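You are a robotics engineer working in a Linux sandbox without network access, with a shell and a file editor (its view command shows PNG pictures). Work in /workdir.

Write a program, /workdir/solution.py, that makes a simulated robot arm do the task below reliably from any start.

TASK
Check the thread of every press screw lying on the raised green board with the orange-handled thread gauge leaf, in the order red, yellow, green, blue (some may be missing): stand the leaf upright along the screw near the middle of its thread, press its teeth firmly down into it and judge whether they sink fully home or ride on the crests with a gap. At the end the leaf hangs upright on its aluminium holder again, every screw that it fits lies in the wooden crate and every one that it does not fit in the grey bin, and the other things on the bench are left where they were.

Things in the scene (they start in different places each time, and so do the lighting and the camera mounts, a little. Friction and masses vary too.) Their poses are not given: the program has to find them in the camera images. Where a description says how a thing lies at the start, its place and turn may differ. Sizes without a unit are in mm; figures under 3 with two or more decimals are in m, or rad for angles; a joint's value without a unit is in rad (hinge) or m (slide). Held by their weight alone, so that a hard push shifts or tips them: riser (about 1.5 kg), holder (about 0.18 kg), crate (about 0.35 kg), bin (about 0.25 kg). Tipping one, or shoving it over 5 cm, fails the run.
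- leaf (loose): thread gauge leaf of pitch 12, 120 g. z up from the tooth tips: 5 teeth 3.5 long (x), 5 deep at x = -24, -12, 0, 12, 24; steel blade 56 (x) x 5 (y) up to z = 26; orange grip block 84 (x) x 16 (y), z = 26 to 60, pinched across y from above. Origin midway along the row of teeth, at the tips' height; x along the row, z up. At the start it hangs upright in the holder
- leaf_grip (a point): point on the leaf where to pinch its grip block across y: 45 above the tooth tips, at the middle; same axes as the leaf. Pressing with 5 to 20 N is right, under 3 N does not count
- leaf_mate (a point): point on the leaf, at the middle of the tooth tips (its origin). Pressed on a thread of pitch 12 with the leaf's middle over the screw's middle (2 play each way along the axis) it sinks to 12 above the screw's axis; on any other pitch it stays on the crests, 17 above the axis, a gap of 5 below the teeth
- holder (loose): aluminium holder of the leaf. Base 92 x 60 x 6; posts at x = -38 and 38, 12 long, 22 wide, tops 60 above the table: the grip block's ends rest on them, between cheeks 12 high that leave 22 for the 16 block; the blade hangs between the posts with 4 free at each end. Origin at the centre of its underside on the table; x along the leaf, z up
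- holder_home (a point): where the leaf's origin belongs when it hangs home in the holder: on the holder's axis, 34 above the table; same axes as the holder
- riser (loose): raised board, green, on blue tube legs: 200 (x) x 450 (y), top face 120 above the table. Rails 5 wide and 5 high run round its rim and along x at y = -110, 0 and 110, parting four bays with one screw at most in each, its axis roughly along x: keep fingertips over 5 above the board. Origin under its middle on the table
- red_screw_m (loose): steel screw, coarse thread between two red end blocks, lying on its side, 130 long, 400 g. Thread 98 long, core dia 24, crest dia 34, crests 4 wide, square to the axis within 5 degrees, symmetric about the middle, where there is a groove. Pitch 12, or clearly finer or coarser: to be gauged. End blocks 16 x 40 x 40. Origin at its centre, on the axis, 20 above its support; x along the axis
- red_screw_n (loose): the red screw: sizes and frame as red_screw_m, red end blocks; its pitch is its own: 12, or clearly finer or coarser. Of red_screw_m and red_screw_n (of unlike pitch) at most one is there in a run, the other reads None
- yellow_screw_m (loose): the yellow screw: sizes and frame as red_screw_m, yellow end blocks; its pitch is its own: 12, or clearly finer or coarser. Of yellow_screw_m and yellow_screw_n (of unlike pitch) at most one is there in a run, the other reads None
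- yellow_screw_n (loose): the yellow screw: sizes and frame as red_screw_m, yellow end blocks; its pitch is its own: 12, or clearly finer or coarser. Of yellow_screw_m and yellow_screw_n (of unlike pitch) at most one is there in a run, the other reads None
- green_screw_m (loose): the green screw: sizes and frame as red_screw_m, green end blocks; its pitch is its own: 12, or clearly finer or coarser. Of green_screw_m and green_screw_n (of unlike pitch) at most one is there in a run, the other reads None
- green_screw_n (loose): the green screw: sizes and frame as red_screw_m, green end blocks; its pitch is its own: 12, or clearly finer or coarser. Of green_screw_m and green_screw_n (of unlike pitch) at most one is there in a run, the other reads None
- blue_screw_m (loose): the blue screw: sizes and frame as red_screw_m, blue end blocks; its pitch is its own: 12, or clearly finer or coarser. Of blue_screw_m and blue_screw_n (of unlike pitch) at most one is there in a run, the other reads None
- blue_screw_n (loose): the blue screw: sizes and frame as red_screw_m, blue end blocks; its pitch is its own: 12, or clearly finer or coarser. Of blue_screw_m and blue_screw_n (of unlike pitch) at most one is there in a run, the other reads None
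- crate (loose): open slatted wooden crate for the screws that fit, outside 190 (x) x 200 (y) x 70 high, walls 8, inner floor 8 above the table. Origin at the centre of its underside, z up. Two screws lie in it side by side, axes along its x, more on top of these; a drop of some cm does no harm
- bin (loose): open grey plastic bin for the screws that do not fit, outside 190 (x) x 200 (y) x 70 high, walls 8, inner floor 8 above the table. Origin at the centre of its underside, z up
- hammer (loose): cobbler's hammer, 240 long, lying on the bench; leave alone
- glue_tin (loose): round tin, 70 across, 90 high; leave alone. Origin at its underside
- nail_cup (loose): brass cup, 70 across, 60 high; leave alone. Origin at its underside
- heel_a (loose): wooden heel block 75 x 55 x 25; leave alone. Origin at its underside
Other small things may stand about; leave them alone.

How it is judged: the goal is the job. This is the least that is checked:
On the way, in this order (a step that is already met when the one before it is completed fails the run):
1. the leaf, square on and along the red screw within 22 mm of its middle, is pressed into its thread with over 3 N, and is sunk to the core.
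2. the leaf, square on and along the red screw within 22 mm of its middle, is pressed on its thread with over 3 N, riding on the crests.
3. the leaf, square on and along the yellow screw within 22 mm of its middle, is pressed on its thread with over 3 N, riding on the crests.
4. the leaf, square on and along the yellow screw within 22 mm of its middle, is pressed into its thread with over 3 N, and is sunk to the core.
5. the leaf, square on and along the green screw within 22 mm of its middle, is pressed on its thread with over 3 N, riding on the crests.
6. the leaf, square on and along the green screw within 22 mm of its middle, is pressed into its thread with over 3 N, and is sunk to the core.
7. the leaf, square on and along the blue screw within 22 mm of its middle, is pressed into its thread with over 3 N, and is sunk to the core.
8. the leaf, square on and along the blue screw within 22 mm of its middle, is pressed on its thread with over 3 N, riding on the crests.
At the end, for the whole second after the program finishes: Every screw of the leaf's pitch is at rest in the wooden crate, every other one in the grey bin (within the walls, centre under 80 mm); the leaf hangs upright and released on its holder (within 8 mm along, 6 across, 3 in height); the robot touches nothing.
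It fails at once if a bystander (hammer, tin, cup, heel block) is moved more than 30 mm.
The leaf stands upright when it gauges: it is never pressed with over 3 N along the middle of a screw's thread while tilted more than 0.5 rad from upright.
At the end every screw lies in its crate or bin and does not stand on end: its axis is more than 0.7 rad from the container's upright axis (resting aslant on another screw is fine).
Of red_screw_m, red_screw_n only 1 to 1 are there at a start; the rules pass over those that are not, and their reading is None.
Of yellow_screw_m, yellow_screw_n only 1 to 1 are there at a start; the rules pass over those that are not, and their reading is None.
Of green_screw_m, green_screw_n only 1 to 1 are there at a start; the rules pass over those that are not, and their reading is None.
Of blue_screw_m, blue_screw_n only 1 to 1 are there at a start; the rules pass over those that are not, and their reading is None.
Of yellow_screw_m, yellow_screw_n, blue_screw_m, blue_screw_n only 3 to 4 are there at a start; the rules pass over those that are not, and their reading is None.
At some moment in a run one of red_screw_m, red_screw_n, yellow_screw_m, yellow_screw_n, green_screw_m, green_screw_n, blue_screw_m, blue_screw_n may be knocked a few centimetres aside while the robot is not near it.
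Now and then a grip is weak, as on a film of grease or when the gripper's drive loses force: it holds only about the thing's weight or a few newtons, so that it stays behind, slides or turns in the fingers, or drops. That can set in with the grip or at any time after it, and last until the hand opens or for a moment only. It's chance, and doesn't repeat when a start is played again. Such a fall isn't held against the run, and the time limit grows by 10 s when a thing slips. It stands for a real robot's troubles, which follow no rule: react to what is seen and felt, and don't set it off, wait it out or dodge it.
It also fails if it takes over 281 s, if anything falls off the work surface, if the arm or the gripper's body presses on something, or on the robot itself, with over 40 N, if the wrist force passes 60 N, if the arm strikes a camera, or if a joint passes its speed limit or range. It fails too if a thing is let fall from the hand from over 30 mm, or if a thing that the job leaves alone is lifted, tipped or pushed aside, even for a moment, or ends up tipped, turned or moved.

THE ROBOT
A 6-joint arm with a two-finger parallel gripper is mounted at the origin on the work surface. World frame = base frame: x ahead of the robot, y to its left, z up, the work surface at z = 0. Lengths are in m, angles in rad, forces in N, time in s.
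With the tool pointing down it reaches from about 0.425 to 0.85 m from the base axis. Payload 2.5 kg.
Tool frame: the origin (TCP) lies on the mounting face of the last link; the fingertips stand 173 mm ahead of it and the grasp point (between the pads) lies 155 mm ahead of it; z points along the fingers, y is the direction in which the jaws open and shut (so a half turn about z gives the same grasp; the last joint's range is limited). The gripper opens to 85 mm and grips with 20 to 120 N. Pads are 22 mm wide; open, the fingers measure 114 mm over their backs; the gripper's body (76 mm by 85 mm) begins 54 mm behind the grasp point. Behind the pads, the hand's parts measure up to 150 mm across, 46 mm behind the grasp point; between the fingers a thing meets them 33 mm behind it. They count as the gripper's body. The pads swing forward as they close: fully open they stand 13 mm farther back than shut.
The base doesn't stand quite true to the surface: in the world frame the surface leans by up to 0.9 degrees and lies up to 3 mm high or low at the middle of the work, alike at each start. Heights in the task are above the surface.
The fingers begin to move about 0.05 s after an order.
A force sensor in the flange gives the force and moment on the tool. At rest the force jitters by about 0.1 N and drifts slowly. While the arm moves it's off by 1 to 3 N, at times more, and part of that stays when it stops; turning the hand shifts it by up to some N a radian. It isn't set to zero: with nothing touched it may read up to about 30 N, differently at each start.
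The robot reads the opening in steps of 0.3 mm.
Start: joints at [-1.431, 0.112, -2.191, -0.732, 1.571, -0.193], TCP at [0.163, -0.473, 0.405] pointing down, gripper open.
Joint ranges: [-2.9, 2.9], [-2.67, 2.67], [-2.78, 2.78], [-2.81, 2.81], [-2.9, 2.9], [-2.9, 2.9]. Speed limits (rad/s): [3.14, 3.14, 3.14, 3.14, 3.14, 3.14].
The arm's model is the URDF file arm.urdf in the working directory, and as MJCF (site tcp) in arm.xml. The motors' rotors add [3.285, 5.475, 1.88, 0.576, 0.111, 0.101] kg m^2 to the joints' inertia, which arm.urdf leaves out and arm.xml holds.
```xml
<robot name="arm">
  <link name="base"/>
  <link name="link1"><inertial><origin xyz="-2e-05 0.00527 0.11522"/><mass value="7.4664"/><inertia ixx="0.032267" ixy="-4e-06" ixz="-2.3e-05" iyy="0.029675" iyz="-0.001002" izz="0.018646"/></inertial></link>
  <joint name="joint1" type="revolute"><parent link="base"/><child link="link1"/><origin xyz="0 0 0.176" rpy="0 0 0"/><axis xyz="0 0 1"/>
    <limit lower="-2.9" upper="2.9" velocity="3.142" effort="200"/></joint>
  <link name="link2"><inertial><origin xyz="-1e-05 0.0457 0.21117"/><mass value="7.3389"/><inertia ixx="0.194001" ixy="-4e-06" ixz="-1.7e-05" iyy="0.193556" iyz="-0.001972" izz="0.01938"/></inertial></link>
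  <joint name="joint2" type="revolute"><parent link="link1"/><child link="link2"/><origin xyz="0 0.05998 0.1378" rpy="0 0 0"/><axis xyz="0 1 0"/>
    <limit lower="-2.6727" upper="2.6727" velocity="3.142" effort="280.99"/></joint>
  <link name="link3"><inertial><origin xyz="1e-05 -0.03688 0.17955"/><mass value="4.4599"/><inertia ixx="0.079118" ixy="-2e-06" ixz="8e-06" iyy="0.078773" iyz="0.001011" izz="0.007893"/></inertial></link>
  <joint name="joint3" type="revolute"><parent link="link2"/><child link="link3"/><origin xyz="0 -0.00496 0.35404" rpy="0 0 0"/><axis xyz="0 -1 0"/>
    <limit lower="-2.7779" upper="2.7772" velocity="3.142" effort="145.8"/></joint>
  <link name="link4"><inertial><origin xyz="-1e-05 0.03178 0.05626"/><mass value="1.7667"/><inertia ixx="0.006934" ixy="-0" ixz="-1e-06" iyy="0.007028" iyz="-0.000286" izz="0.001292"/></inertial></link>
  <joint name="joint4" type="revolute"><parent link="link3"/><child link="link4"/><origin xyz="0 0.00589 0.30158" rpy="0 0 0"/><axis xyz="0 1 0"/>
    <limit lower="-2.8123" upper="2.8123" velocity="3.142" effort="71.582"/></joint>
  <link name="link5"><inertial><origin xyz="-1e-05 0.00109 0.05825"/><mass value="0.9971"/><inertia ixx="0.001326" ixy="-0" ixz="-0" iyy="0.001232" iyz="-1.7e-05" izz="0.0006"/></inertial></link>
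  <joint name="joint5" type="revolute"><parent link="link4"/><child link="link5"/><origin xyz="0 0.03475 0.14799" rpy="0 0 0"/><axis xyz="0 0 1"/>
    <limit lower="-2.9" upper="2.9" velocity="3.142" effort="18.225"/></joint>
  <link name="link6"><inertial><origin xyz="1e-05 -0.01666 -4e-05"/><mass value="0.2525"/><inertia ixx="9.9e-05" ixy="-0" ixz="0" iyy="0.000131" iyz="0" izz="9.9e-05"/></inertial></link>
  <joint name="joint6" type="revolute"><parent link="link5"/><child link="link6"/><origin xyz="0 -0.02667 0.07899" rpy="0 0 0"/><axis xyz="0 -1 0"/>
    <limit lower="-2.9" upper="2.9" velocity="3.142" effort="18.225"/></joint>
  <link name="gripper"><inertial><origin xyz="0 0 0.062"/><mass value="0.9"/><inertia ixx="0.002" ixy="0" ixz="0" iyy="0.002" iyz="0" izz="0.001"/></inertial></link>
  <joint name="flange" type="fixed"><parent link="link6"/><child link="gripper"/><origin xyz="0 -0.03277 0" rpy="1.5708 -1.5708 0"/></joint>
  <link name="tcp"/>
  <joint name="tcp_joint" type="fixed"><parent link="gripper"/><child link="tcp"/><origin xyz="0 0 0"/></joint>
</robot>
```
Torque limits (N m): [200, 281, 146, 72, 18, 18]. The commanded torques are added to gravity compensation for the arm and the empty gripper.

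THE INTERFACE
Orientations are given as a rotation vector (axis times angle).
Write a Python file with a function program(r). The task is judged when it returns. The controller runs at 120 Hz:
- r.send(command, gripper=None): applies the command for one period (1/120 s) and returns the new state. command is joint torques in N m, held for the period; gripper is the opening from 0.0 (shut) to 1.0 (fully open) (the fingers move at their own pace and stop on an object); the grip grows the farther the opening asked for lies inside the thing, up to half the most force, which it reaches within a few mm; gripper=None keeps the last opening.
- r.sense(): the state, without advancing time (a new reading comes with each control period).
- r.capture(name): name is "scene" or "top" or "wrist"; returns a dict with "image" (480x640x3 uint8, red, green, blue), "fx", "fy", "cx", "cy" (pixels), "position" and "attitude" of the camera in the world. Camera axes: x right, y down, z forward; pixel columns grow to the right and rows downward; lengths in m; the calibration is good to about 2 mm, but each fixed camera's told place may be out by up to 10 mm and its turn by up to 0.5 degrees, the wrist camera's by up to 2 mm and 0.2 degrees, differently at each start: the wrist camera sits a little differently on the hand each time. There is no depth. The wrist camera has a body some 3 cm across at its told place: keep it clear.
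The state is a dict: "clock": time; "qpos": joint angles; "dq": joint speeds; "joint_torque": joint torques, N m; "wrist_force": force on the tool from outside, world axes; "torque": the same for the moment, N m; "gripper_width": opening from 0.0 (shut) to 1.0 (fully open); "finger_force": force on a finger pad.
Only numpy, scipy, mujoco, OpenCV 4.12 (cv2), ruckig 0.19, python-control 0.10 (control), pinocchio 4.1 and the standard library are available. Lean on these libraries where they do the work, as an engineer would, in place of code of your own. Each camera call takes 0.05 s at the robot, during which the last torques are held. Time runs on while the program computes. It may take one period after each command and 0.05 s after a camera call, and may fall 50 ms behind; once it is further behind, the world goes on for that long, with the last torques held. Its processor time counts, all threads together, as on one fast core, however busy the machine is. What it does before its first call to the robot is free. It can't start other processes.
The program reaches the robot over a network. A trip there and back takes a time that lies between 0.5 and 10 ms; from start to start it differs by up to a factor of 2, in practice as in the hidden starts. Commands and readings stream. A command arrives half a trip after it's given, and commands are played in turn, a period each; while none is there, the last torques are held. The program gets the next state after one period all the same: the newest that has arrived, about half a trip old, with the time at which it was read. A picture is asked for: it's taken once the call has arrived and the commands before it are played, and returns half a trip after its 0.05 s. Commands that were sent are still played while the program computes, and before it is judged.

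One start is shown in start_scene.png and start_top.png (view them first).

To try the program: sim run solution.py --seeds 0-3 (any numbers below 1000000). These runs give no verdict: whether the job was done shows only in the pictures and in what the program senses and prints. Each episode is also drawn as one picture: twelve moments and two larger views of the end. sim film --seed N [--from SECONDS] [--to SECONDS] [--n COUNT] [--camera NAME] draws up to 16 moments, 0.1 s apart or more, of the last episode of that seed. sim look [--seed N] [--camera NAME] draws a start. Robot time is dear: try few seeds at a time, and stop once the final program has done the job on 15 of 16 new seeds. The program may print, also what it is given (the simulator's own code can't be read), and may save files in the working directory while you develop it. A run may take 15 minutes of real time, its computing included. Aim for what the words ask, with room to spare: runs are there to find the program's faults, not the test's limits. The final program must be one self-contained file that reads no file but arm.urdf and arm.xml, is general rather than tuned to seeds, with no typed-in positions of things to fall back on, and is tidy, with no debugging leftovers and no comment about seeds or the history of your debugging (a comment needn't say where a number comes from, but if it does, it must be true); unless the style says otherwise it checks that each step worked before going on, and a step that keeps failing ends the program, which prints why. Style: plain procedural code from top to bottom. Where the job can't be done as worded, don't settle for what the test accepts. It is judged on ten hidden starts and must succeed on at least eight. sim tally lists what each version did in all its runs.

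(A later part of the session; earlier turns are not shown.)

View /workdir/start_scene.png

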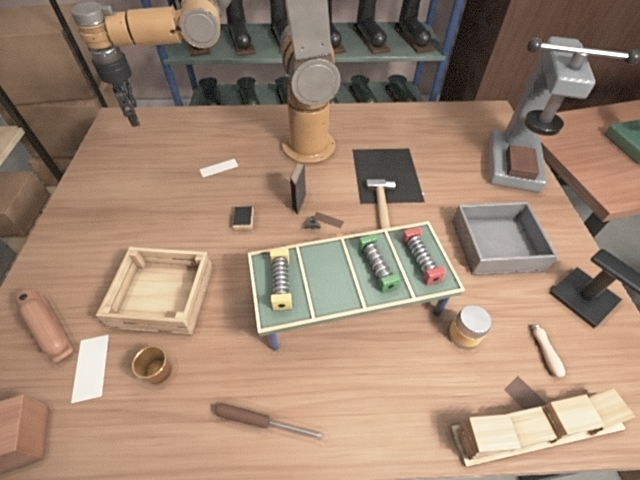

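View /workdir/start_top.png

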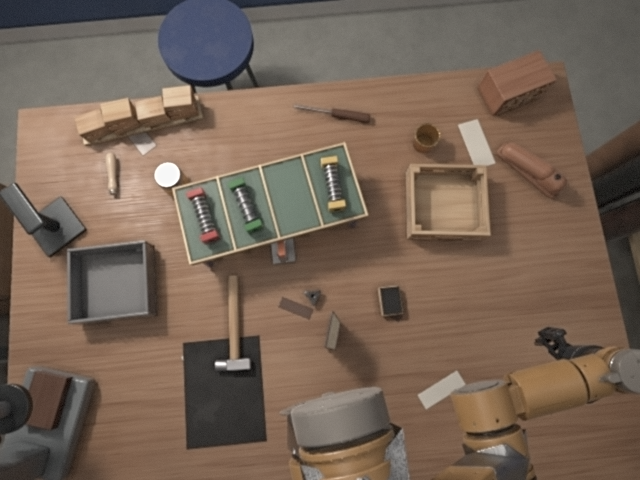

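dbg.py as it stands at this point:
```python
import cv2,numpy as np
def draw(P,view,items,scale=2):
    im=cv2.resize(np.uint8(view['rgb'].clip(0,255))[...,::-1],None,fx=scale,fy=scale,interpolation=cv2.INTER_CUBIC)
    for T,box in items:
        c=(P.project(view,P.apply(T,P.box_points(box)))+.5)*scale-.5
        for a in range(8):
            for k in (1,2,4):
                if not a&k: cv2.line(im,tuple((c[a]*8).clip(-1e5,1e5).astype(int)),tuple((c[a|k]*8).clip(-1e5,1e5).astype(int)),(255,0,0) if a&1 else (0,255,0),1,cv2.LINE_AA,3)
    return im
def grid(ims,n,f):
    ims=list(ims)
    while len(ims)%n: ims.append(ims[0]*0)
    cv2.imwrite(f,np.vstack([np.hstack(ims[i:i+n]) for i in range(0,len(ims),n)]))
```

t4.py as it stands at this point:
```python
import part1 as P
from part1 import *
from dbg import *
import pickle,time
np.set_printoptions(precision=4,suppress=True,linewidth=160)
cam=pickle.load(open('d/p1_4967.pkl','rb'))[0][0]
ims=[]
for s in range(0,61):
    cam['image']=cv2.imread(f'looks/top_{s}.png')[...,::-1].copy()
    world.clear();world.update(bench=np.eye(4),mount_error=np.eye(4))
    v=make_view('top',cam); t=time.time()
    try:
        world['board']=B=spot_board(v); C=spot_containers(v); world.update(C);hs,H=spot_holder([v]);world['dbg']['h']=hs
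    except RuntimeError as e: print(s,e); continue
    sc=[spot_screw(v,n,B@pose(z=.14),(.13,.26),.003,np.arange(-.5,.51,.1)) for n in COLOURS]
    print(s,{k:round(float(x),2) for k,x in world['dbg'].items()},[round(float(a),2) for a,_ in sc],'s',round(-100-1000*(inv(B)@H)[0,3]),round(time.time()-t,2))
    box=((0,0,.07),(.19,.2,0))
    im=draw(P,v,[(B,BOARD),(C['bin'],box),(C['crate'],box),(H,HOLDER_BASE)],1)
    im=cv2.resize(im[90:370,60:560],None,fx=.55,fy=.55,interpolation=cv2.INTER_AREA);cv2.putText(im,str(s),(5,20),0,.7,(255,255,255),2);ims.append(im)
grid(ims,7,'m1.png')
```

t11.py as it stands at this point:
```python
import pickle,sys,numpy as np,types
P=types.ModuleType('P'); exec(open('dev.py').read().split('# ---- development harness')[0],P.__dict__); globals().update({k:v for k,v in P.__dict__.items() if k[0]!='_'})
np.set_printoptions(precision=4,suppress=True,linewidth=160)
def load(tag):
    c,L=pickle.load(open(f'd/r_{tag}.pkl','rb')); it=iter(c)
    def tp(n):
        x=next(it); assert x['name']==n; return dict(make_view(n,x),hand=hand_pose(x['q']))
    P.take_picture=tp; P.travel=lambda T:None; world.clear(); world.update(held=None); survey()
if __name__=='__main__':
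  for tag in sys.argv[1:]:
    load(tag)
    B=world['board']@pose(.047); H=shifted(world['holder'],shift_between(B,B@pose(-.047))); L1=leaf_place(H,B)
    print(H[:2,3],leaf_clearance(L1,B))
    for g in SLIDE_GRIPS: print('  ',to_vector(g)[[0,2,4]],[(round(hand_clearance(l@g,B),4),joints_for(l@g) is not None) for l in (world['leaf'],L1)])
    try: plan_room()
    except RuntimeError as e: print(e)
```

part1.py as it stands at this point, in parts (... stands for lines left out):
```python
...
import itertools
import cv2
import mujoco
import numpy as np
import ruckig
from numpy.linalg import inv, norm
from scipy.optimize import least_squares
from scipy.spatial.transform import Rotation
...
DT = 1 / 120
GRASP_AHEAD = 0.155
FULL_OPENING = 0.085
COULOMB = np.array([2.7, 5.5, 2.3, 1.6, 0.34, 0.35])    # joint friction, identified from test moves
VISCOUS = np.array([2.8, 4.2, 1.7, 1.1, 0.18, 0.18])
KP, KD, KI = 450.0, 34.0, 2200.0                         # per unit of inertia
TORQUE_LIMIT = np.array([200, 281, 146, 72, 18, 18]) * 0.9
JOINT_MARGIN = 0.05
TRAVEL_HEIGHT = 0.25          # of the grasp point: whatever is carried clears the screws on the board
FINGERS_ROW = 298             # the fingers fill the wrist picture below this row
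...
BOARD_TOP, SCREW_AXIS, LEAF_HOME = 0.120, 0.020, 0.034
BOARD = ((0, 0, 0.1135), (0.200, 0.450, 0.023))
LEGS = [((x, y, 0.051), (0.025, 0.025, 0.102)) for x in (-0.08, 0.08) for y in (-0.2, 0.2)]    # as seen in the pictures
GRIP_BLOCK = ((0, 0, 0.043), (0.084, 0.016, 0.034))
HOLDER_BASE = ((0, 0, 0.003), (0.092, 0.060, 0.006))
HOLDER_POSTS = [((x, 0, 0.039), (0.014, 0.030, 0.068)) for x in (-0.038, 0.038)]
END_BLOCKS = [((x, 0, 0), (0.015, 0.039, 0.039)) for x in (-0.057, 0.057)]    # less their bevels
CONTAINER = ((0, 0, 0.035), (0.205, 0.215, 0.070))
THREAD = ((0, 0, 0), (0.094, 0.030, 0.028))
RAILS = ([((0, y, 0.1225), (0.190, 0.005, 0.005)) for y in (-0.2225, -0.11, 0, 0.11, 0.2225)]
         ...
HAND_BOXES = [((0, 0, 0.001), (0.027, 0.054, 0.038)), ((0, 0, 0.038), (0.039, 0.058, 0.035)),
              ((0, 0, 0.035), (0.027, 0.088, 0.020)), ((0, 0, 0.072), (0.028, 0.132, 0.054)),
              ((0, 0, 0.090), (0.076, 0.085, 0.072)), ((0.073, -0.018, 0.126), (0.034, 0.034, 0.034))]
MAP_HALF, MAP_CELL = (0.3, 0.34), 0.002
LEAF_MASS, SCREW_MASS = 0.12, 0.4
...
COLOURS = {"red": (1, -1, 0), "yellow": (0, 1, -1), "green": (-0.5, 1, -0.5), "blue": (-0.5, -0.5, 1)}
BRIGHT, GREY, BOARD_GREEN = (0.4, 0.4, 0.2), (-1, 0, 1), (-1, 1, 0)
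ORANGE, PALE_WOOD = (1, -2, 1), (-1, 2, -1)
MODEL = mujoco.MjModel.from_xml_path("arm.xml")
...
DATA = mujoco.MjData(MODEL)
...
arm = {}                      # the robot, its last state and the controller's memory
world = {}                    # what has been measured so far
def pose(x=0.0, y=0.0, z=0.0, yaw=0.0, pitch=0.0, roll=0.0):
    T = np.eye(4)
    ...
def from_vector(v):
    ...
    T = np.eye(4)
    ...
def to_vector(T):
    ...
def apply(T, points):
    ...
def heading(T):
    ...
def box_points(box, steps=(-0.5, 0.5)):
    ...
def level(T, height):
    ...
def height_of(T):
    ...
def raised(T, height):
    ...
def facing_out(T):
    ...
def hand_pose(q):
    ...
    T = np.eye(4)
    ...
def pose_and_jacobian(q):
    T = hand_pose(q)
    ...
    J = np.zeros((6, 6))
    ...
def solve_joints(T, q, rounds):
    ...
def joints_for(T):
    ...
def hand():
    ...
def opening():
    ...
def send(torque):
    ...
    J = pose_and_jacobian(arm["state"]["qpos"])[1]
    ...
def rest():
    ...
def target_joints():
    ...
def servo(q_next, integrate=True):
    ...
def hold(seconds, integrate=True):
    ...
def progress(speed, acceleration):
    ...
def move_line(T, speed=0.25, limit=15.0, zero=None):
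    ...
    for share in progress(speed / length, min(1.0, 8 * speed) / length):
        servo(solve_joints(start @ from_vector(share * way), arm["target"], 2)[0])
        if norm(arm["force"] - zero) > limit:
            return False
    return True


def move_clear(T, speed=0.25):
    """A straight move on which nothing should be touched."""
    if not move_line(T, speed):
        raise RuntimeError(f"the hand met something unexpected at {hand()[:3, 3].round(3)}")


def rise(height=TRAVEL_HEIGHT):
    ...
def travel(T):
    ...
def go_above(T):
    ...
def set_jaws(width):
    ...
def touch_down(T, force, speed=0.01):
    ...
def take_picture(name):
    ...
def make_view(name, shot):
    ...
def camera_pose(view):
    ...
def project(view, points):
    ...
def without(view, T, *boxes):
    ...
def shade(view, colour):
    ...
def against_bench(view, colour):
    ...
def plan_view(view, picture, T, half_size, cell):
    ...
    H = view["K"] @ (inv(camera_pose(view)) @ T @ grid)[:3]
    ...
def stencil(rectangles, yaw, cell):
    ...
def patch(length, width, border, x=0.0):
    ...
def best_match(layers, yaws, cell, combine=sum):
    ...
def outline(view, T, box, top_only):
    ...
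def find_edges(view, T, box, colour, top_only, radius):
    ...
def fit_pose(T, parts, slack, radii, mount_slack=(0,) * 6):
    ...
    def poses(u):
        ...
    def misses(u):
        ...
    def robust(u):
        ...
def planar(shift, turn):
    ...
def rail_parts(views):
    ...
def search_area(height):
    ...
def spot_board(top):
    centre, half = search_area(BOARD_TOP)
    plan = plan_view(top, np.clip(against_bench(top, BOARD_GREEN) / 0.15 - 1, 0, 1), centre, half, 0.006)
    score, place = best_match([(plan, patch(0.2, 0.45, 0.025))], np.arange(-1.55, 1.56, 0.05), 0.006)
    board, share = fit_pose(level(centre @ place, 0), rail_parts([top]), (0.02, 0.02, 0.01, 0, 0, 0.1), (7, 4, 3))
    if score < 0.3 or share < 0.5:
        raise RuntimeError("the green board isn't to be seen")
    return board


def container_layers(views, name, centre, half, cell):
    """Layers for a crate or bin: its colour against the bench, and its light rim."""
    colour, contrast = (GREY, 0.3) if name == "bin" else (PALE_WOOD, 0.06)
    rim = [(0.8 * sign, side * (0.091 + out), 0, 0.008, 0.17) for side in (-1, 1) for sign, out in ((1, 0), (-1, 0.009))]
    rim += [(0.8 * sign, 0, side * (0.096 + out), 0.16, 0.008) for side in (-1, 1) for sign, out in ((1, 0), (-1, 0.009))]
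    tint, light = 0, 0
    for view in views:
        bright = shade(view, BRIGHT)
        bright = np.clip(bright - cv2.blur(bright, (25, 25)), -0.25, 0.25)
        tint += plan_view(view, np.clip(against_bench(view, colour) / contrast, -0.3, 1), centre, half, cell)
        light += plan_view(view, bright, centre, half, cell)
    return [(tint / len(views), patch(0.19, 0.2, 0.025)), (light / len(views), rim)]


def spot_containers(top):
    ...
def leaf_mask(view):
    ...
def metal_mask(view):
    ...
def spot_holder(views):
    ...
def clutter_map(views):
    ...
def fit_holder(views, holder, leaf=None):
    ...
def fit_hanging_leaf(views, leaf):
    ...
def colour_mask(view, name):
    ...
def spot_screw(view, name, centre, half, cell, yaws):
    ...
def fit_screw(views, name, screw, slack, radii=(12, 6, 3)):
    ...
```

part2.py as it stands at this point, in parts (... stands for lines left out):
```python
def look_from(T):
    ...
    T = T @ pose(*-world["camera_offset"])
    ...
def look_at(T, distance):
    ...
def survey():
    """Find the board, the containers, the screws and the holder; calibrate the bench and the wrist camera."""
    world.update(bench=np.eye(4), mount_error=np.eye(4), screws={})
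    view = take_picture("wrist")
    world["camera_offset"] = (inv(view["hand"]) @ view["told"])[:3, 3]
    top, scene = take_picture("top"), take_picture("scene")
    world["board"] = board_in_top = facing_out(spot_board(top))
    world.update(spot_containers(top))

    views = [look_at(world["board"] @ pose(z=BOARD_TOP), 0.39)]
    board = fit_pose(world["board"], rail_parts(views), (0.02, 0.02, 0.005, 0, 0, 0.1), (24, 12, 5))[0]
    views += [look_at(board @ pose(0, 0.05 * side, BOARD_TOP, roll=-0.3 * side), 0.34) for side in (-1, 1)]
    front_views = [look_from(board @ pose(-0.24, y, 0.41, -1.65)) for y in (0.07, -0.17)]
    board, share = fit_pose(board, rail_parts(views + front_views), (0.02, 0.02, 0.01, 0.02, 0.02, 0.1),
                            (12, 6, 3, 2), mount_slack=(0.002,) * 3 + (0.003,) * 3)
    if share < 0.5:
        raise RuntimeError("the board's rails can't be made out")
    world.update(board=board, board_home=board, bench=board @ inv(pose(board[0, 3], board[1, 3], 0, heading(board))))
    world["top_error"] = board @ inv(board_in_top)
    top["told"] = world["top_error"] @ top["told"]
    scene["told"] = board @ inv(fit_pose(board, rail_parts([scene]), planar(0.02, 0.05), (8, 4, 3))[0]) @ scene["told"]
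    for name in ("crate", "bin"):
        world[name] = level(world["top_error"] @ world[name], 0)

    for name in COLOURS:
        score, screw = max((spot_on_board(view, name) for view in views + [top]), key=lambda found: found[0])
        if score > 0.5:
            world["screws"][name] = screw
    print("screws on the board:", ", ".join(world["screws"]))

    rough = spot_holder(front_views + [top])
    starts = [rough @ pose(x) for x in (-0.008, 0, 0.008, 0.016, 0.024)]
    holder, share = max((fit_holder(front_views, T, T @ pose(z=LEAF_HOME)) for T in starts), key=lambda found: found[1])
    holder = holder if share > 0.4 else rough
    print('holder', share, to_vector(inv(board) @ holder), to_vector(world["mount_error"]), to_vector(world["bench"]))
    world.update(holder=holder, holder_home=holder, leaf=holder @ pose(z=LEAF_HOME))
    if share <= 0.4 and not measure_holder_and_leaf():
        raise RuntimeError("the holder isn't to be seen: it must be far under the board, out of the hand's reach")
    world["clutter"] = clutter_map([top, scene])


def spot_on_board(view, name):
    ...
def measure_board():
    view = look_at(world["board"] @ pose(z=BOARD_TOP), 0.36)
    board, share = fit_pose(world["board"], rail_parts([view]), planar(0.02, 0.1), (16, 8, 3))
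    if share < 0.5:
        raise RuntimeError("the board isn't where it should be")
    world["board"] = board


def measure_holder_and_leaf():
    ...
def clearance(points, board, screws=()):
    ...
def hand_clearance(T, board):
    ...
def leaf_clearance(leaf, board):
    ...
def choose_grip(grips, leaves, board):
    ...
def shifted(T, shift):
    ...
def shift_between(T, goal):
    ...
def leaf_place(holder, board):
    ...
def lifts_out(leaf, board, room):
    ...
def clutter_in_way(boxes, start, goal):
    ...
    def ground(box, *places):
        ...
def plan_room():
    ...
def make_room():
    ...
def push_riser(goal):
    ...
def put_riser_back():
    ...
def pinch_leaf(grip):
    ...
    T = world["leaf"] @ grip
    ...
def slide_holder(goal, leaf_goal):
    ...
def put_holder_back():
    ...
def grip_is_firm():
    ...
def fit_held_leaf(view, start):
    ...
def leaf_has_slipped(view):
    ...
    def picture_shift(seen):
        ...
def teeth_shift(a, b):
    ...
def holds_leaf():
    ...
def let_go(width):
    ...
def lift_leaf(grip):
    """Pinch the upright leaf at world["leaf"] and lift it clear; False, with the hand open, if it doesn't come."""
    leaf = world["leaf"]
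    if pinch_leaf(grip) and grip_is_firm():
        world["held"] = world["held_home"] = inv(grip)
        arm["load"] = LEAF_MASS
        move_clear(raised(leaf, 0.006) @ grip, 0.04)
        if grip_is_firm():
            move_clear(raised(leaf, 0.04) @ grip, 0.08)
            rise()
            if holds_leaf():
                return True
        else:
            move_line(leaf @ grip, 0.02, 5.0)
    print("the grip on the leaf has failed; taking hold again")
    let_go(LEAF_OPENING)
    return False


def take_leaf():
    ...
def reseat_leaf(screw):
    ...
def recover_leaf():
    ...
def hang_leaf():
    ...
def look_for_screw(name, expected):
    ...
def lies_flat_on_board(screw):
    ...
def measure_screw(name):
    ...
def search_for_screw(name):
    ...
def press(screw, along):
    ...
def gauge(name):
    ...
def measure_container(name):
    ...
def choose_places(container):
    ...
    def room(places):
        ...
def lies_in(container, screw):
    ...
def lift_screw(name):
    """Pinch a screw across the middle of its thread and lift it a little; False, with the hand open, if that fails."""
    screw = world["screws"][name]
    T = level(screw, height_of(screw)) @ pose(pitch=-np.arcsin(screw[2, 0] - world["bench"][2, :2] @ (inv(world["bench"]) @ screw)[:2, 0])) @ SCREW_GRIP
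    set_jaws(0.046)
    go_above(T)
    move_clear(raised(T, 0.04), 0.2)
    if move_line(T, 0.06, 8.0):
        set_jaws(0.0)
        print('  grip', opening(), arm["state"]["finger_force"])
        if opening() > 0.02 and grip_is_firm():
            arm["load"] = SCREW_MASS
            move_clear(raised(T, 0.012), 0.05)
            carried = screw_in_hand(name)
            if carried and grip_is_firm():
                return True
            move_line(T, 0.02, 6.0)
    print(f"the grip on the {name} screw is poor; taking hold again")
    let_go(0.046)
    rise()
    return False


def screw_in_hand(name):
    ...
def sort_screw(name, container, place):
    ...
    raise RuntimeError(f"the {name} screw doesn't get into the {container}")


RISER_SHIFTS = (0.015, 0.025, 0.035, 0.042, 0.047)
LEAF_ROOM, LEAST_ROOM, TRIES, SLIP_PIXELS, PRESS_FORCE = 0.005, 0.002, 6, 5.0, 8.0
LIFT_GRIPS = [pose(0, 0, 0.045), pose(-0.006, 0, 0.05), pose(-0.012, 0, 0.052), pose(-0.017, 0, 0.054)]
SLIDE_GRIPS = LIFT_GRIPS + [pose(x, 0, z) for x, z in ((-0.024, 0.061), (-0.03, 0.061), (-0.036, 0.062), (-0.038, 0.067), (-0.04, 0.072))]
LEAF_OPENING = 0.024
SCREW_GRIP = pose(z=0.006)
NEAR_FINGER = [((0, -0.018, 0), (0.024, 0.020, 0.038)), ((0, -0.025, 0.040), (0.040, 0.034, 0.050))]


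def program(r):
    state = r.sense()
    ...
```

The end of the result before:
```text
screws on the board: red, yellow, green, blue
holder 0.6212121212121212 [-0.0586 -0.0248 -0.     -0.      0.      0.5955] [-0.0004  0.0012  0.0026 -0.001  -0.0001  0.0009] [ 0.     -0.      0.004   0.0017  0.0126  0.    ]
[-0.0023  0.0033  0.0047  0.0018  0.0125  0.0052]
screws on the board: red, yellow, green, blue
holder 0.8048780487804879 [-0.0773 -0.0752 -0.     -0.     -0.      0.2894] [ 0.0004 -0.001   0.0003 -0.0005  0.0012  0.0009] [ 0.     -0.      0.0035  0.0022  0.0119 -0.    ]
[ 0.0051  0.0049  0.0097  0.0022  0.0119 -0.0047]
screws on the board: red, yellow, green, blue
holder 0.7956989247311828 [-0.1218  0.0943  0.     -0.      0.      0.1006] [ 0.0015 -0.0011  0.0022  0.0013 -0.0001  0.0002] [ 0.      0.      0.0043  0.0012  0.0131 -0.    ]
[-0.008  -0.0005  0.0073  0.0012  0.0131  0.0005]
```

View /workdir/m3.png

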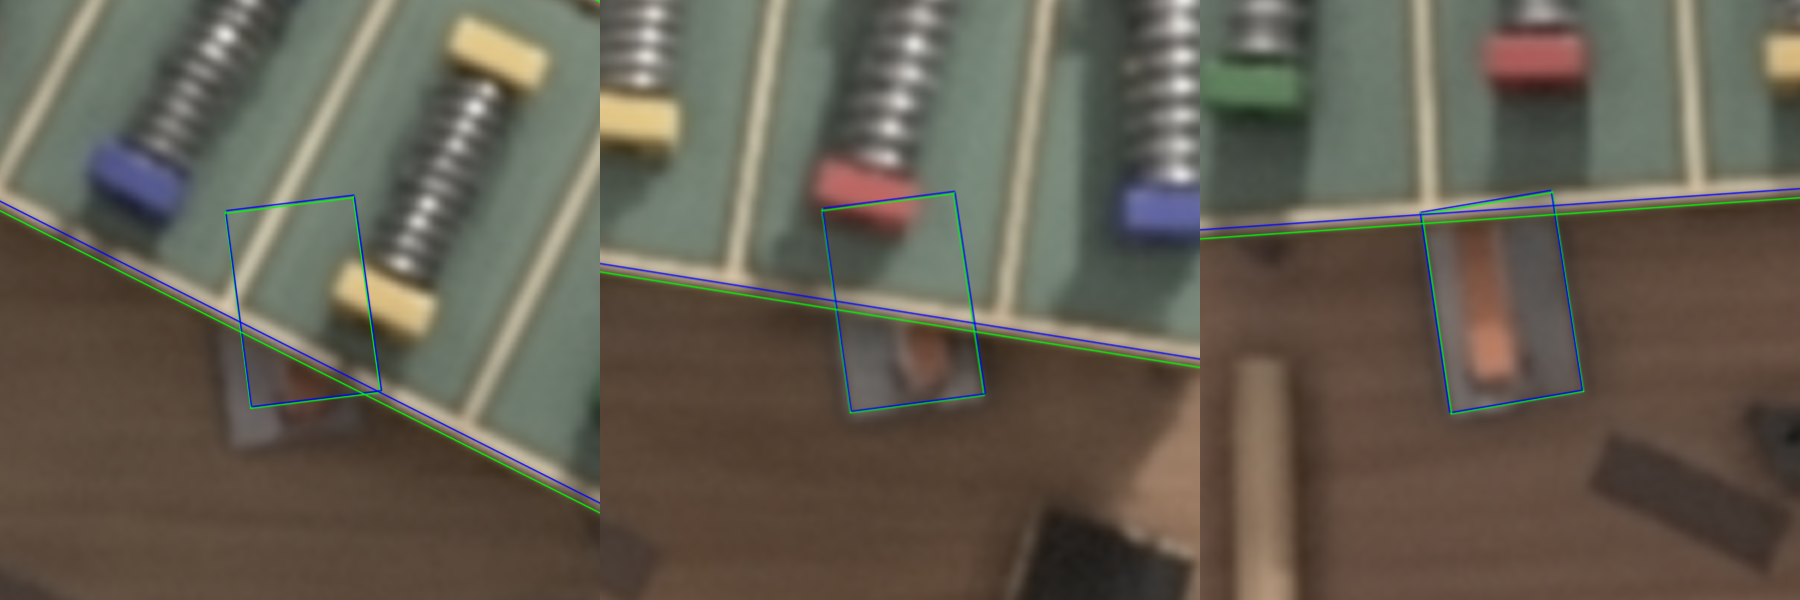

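```bash
cd /workdir; sim film --seed 55 --camera top --n 12 --from 0 --to 11; python3 - <<'E'
import pickle,cv2,numpy as np
from dbg import grid
c,L=pickle.load(open('d/r_61580.pkl','rb'))
grid([x['image'][...,::-1] for x in c[1:]],3,'m3.png'); print([x['t'] for x in c])
E
```

View /workdir/m3.png

```text
picture: /workdir/pics/part_0_55.png
[0.2167, 0.5, 0.775, 3.475, 4.6167, 6.05, 7.7583, 9.1917]
```

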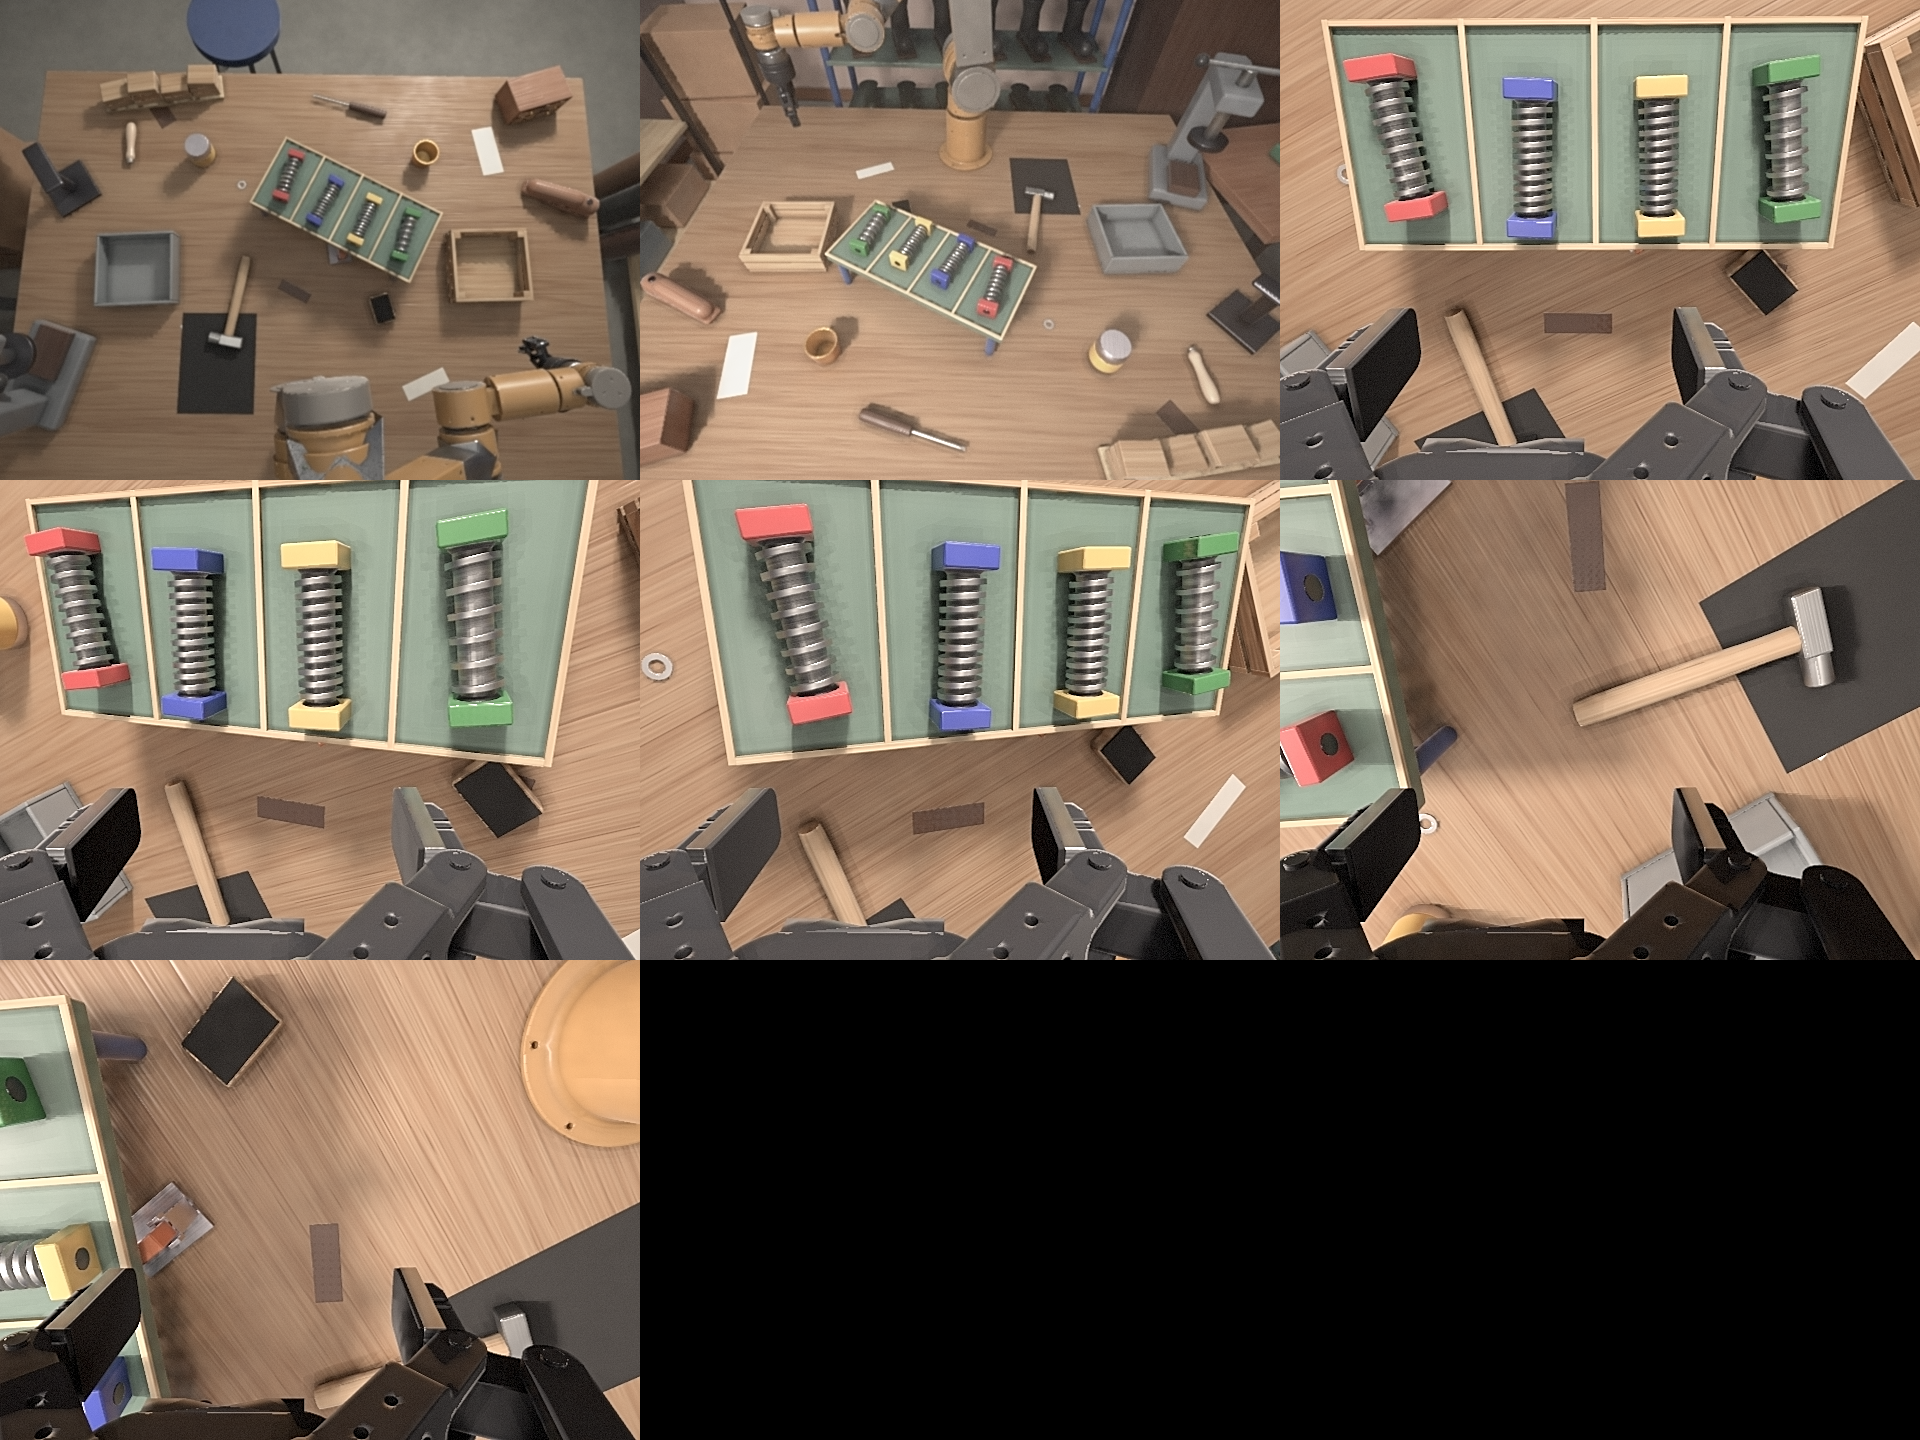

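View /workdir/pics/part_0_55.png

```bash
cd /workdir; cat > t15.py <<'E'
exec(open('t11.py').read().split("if __name__")[0])
from dbg import *
load(61580); c,L=pickle.load(open(f'd/r_61580.pkl','rb')); H=world['holder']; ims=[]
for k in (1,3,4,5,6,7):
    v=make_view(c[k]['name'],c[k])
    if k==1: v['told']=world['top_error']@v['told']
    cen=project(v,apply(H,[-.04,0,.05]))
    im=draw(P,v,[(H,HOLDER_BASE),(H@pose(z=.034),GRIP_BLOCK),(world['board'],BOARD)]+[(world['board'],r) for r in RAILS],4)
    ims.append(cv2.getRectSubPix(im,(600,600),tuple(map(float,cen*4))))
grid(ims,3,'m3.png')
E
python3 t15.py
```

View /workdir/m3.png

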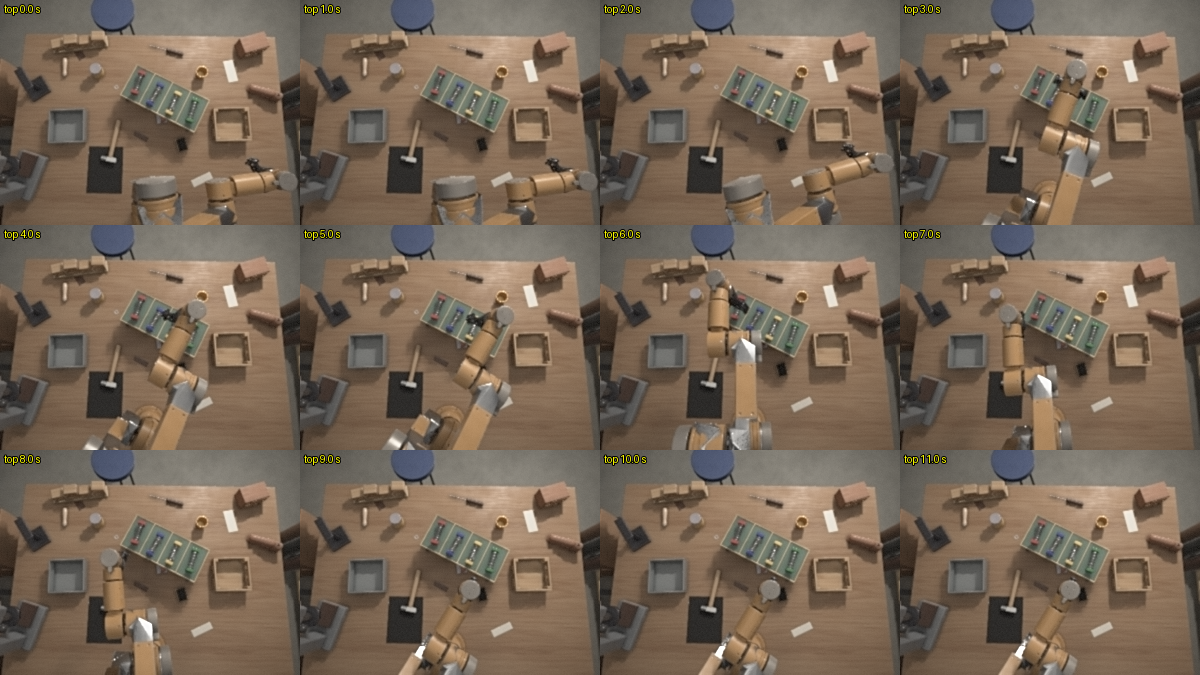

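```text
screws on the board: red, yellow, green, blue
holder 0.6212121212121212 [-0.0586 -0.0248 -0.     -0.      0.      0.5955] [-0.0004  0.0012  0.0026 -0.001  -0.0001  0.0009] [ 0.     -0.      0.004   0.0017  0.0126  0.    ]
```

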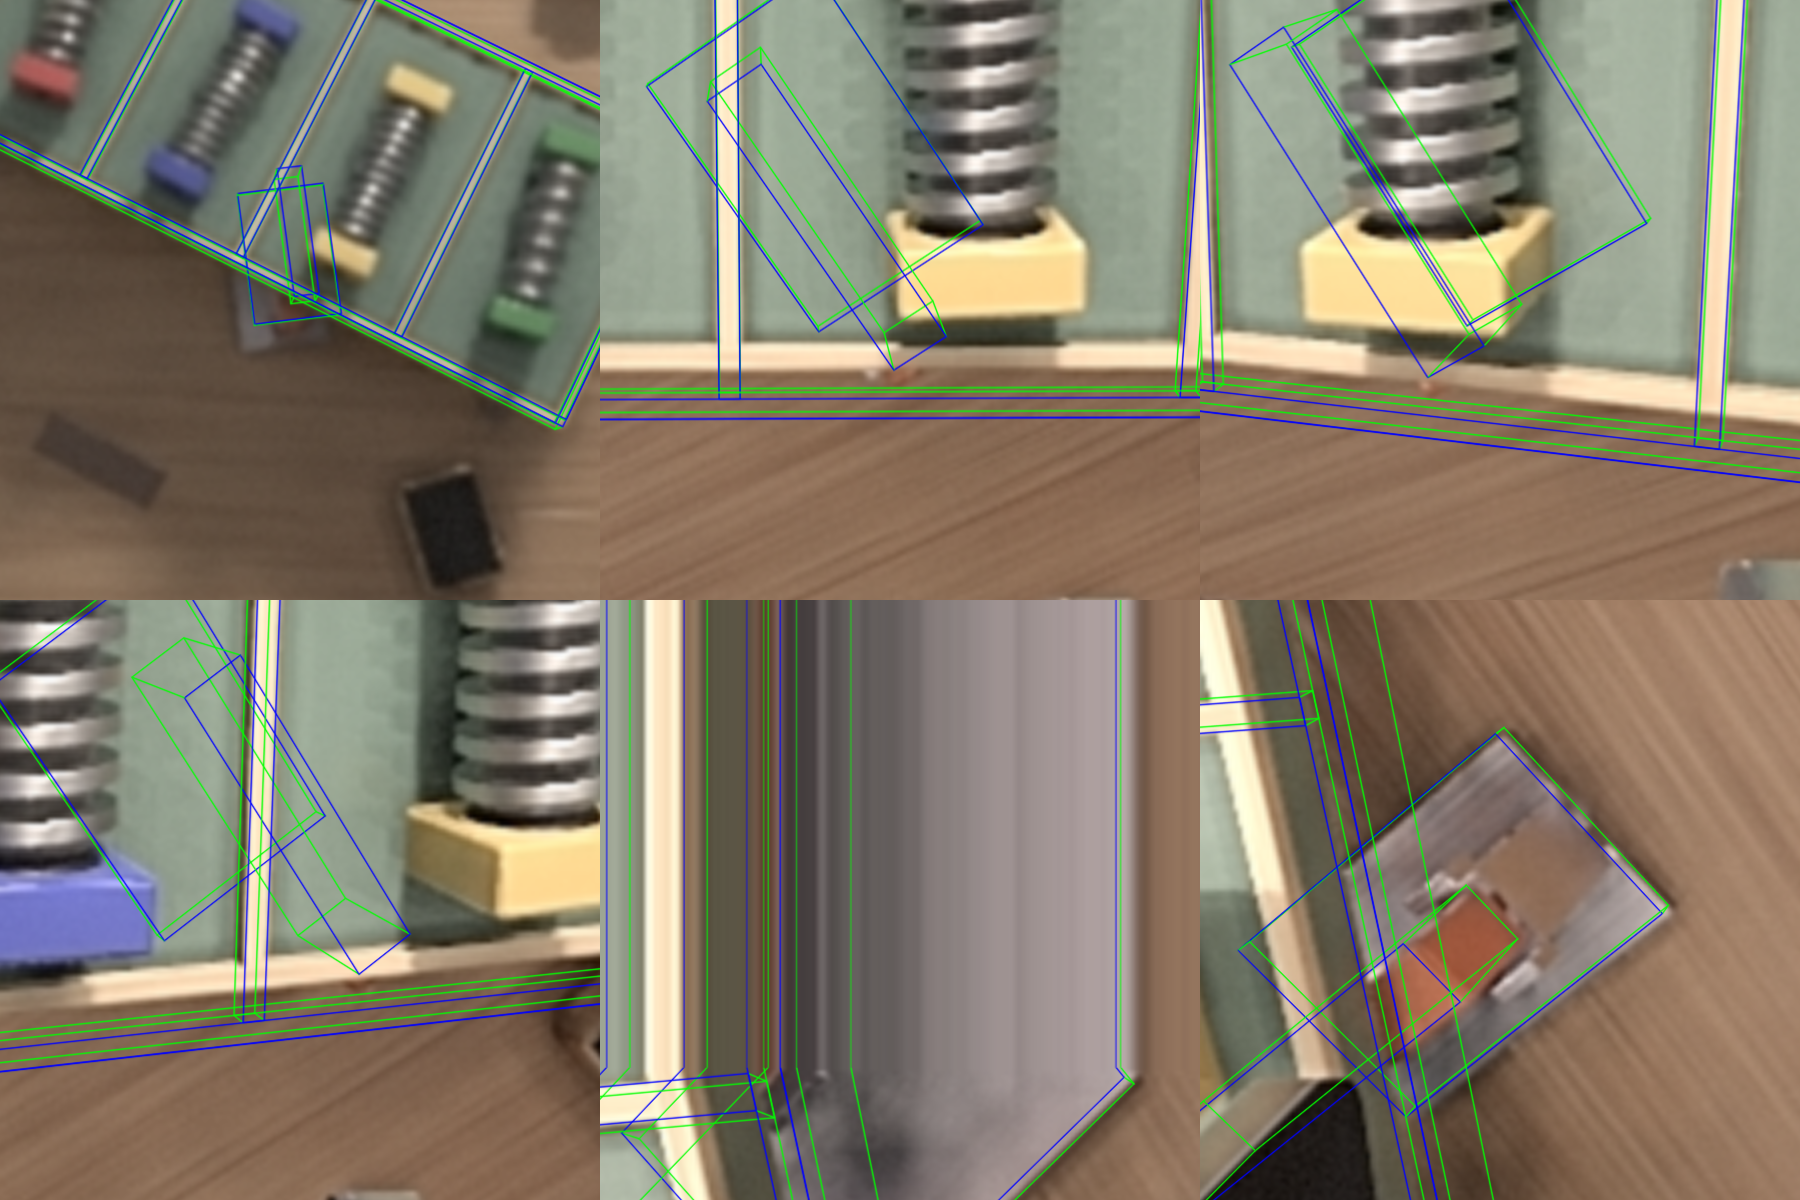

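```bash
cd /workdir; python3 - <<'E'
s=open('part1.py').read()
s=s.replace('''def container_layers''','''def match_rails(view, board, cell, turn):
    """The board's pose, near a rough one, at which its light rails best match a picture."""
    rectangles = [(sign, 0, y + out, 0.18, 0.005) for y in (-0.11, 0, 0.11) for sign, out in ((1, 0), (-0.5, -0.006), (-0.5, 0.006))]
    for side in (-1, 1):
        for sign, inset in ((1, 0), (-1, 0.006)):
            rectangles += [(2 * sign, side * (0.0975 - inset), 0, 0.005, 0.43), (sign, 0, side * (0.2225 - inset), 0.18, 0.005)]
    centre = board @ pose(z=0.125)
    plan = plan_view(view, against_bench(view, (1, 0, 0)), centre, (0.14, 0.265), cell)
    return board @ best_match([(plan, rectangles)], np.linspace(-turn, turn, 9), cell)[1]


def container_layers''')
s=s.replace('''    board, share = fit_pose(level(centre @ place, 0), rail_parts([top]), (0.02, 0.02, 0.01, 0, 0, 0.1), (7, 4, 3))''','''    board = match_rails(top, level(centre @ place, 0), 0.002, 0.06)
    board, share = fit_pose(board, rail_parts([top]), (0.02, 0.02, 0.01, 0, 0, 0.1), (4, 3, 2))''')
open('part1.py','w').write(s)
s=open('part2.py').read()
s=s.replace('''    board = fit_pose(world["board"], rail_parts(views), (0.02, 0.02, 0.005, 0, 0, 0.1), (24, 12, 5))[0]''','''    board = match_rails(views[0], world["board"], 0.002, 0.03)
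    board = fit_pose(board, rail_parts(views), (0.02, 0.02, 0.01, 0, 0, 0.1), (8, 5, 3))[0]''')
s=s.replace('''(12, 6, 3, 2), mount_slack''','''(8, 5, 3, 2), mount_slack''').replace('''    if share < 0.5:
        raise RuntimeError("the board's rails''','''    print('rails', share)
    if share < 0.7:
        raise RuntimeError("the board's rails''')
s=s.replace('''    scene["told"] = board @ inv(fit_pose(board, rail_parts([scene]), planar(0.02, 0.05), (8, 4, 3))[0]) @ scene["told"]''','''    scene["told"] = board @ inv(match_rails(scene, board, 0.002, 0.02)) @ scene["told"]''')
s=s.replace('''    board, share = fit_pose(world["board"], rail_parts([view]), planar(0.02, 0.1), (16, 8, 3))
    if share < 0.5:''','''    board, share = fit_pose(match_rails(view, world["board"], 0.002, 0.06), rail_parts([view]), planar(0.01, 0.05), (5, 3, 2))
    if share < 0.6:''')
s=s.replace('''move_clear(raised(leaf, 0.006) @ grip, 0.04)''','''move_clear(raised(leaf, 0.006) @ grip, 0.04, LIFT_LIMIT)''').replace('move_clear(raised(T, 0.012), 0.05)','move_clear(raised(T, 0.012), 0.05, LIFT_LIMIT)').replace("LEAF_OPENING = ","LIFT_LIMIT = 30.0\nLEAF_OPENING = ")
open('part2.py','w').write(s)
s=open('part1.py').read()
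s=s.replace('''def move_clear(T, speed=0.25):''','''def move_clear(T, speed=0.25, limit=15.0):''').replace("if not move_line(T, speed):","if not move_line(T, speed, limit):")
open('part1.py','w').write(s)
E
cat part1.py part2.py harness.py > dev.py; cat > t16.py <<'E'
exec(open('t11.py').read().split("if __name__")[0])
import glob
for f in sorted(glob.glob('d/r_*.pkl')):
    tag=f[4:-4]; print('==',tag)
    try: load(tag)
    except (AssertionError,StopIteration,RuntimeError) as e: print('  ',repr(e))
E
python3 t16.py | grep -v screws; python3 t4.py | grep -c bin
```

```text
== 49674
rails 0.8821576763485477
holder 0.8115942028985508 [-0.0974  0.0658 -0.     -0.      0.     -0.0211] [ 0.0007  0.0001 -0.0003  0.0003 -0.0006  0.0008] [ 0.0001 -0.      0.0043  0.0041  0.013  -0.    ]
== 54199
rails 0.88
holder 0.5777777777777777 [-0.0646 -0.0659 -0.     -0.      0.      0.0636] [-0.0001 -0.0014  0.0002  0.001  -0.0018  0.0002] [ 0.     -0.      0.0035  0.0006  0.0119 -0.    ]
== 55879
   AssertionError()
== 61528
rails 0.8851913477537438
holder 0.8536585365853658 [-0.0773 -0.0751  0.     -0.     -0.      0.2882] [ 0.0004 -0.001   0.0003 -0.0005  0.0012  0.0009] [ 0.     -0.      0.0035  0.0022  0.0118 -0.    ]
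== 61580
rails 0.87215411558669
holder 0.6666666666666666 [-0.0742 -0.0248  0.     -0.      0.      0.5823] [ 0.001   0.      0.0023  0.0001 -0.0005  0.0006] [ 0.     -0.      0.004   0.0015  0.0126  0.    ]
== 79246
rails 0.8889776357827476
holder 0.8172043010752689 [-0.1217  0.0943 -0.     -0.     -0.      0.1016] [ 0.0016 -0.0011  0.0022  0.0013 -0.0001  0.0002] [ 0.      0.      0.0043  0.0012  0.013  -0.    ]
== 81876
rails 0.8881469115191987
holder 0.5869565217391305 [-0.0431 -0.0519  0.     -0.     -0.      0.3708] [ 0.0004 -0.0006  0.0019  0.001   0.0006  0.0008] [ 0.     -0.      0.0041  0.0029  0.0127  0.    ]
== 82235
rails 0.8769968051118211
holder 0.8387096774193549 [-0.0263  0.0727  0.     -0.      0.      0.0957] [ 0.0009 -0.0018  0.0013  0.001   0.0012 -0.0007] [ 0.     -0.      0.0039  0.0024  0.0124 -0.    ]
== 84277
rails 0.897822445561139
holder 0.7241379310344828 [-0.0482  0.0603 -0.      0.      0.      0.2125] [ 0.0013 -0.0005  0.0011 -0.0006  0.001  -0.0006] [ 0.     -0.      0.0032  0.0006  0.0109  0.    ]
== 85195
rails 0.8831064851881505
holder 0.0 [-0.054  0.288  0.    -0.     0.     0.05 ] [-0.0001 -0.0009  0.0023  0.0004  0.0003  0.0008] [ 0.      0.      0.0038  0.0034  0.012  -0.    ]
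  holder/leaf 0.826530612244898 0.864406779661017 [ 0.0003  0.0003  0.     -0.      0.      0.0289] [0.0003 0.0002 0.034  0.     0.     0.0008]
== 86571
rails 0.8799039231385108
holder 0.8205128205128205 [-0.0545  0.0427  0.      0.      0.     -0.2212] [ 0.0016 -0.0012  0.      0.0004  0.001   0.001 ] [ 0.      0.      0.0034  0.0025  0.0115 -0.    ]
== 92511
rails 0.8896321070234113
holder 0.896551724137931 [-0.0497 -0.0674  0.      0.      0.      0.5506] [ 0.0005 -0.0011 -0.0008  0.001   0.0008  0.0003] [ 0.     -0.      0.0043  0.0031  0.013   0.    ]
0
Traceback (most recent call last):
  File "/workdir/t4.py", line 13, in <module>
    world['board']=B=spot_board(v); C=spot_containers(v); world.update(C);hs,H=spot_holder([v]);world['dbg']['h']=hs
                                                                          ^^^^
ValueError: too many values to unpack (expected 2)
```

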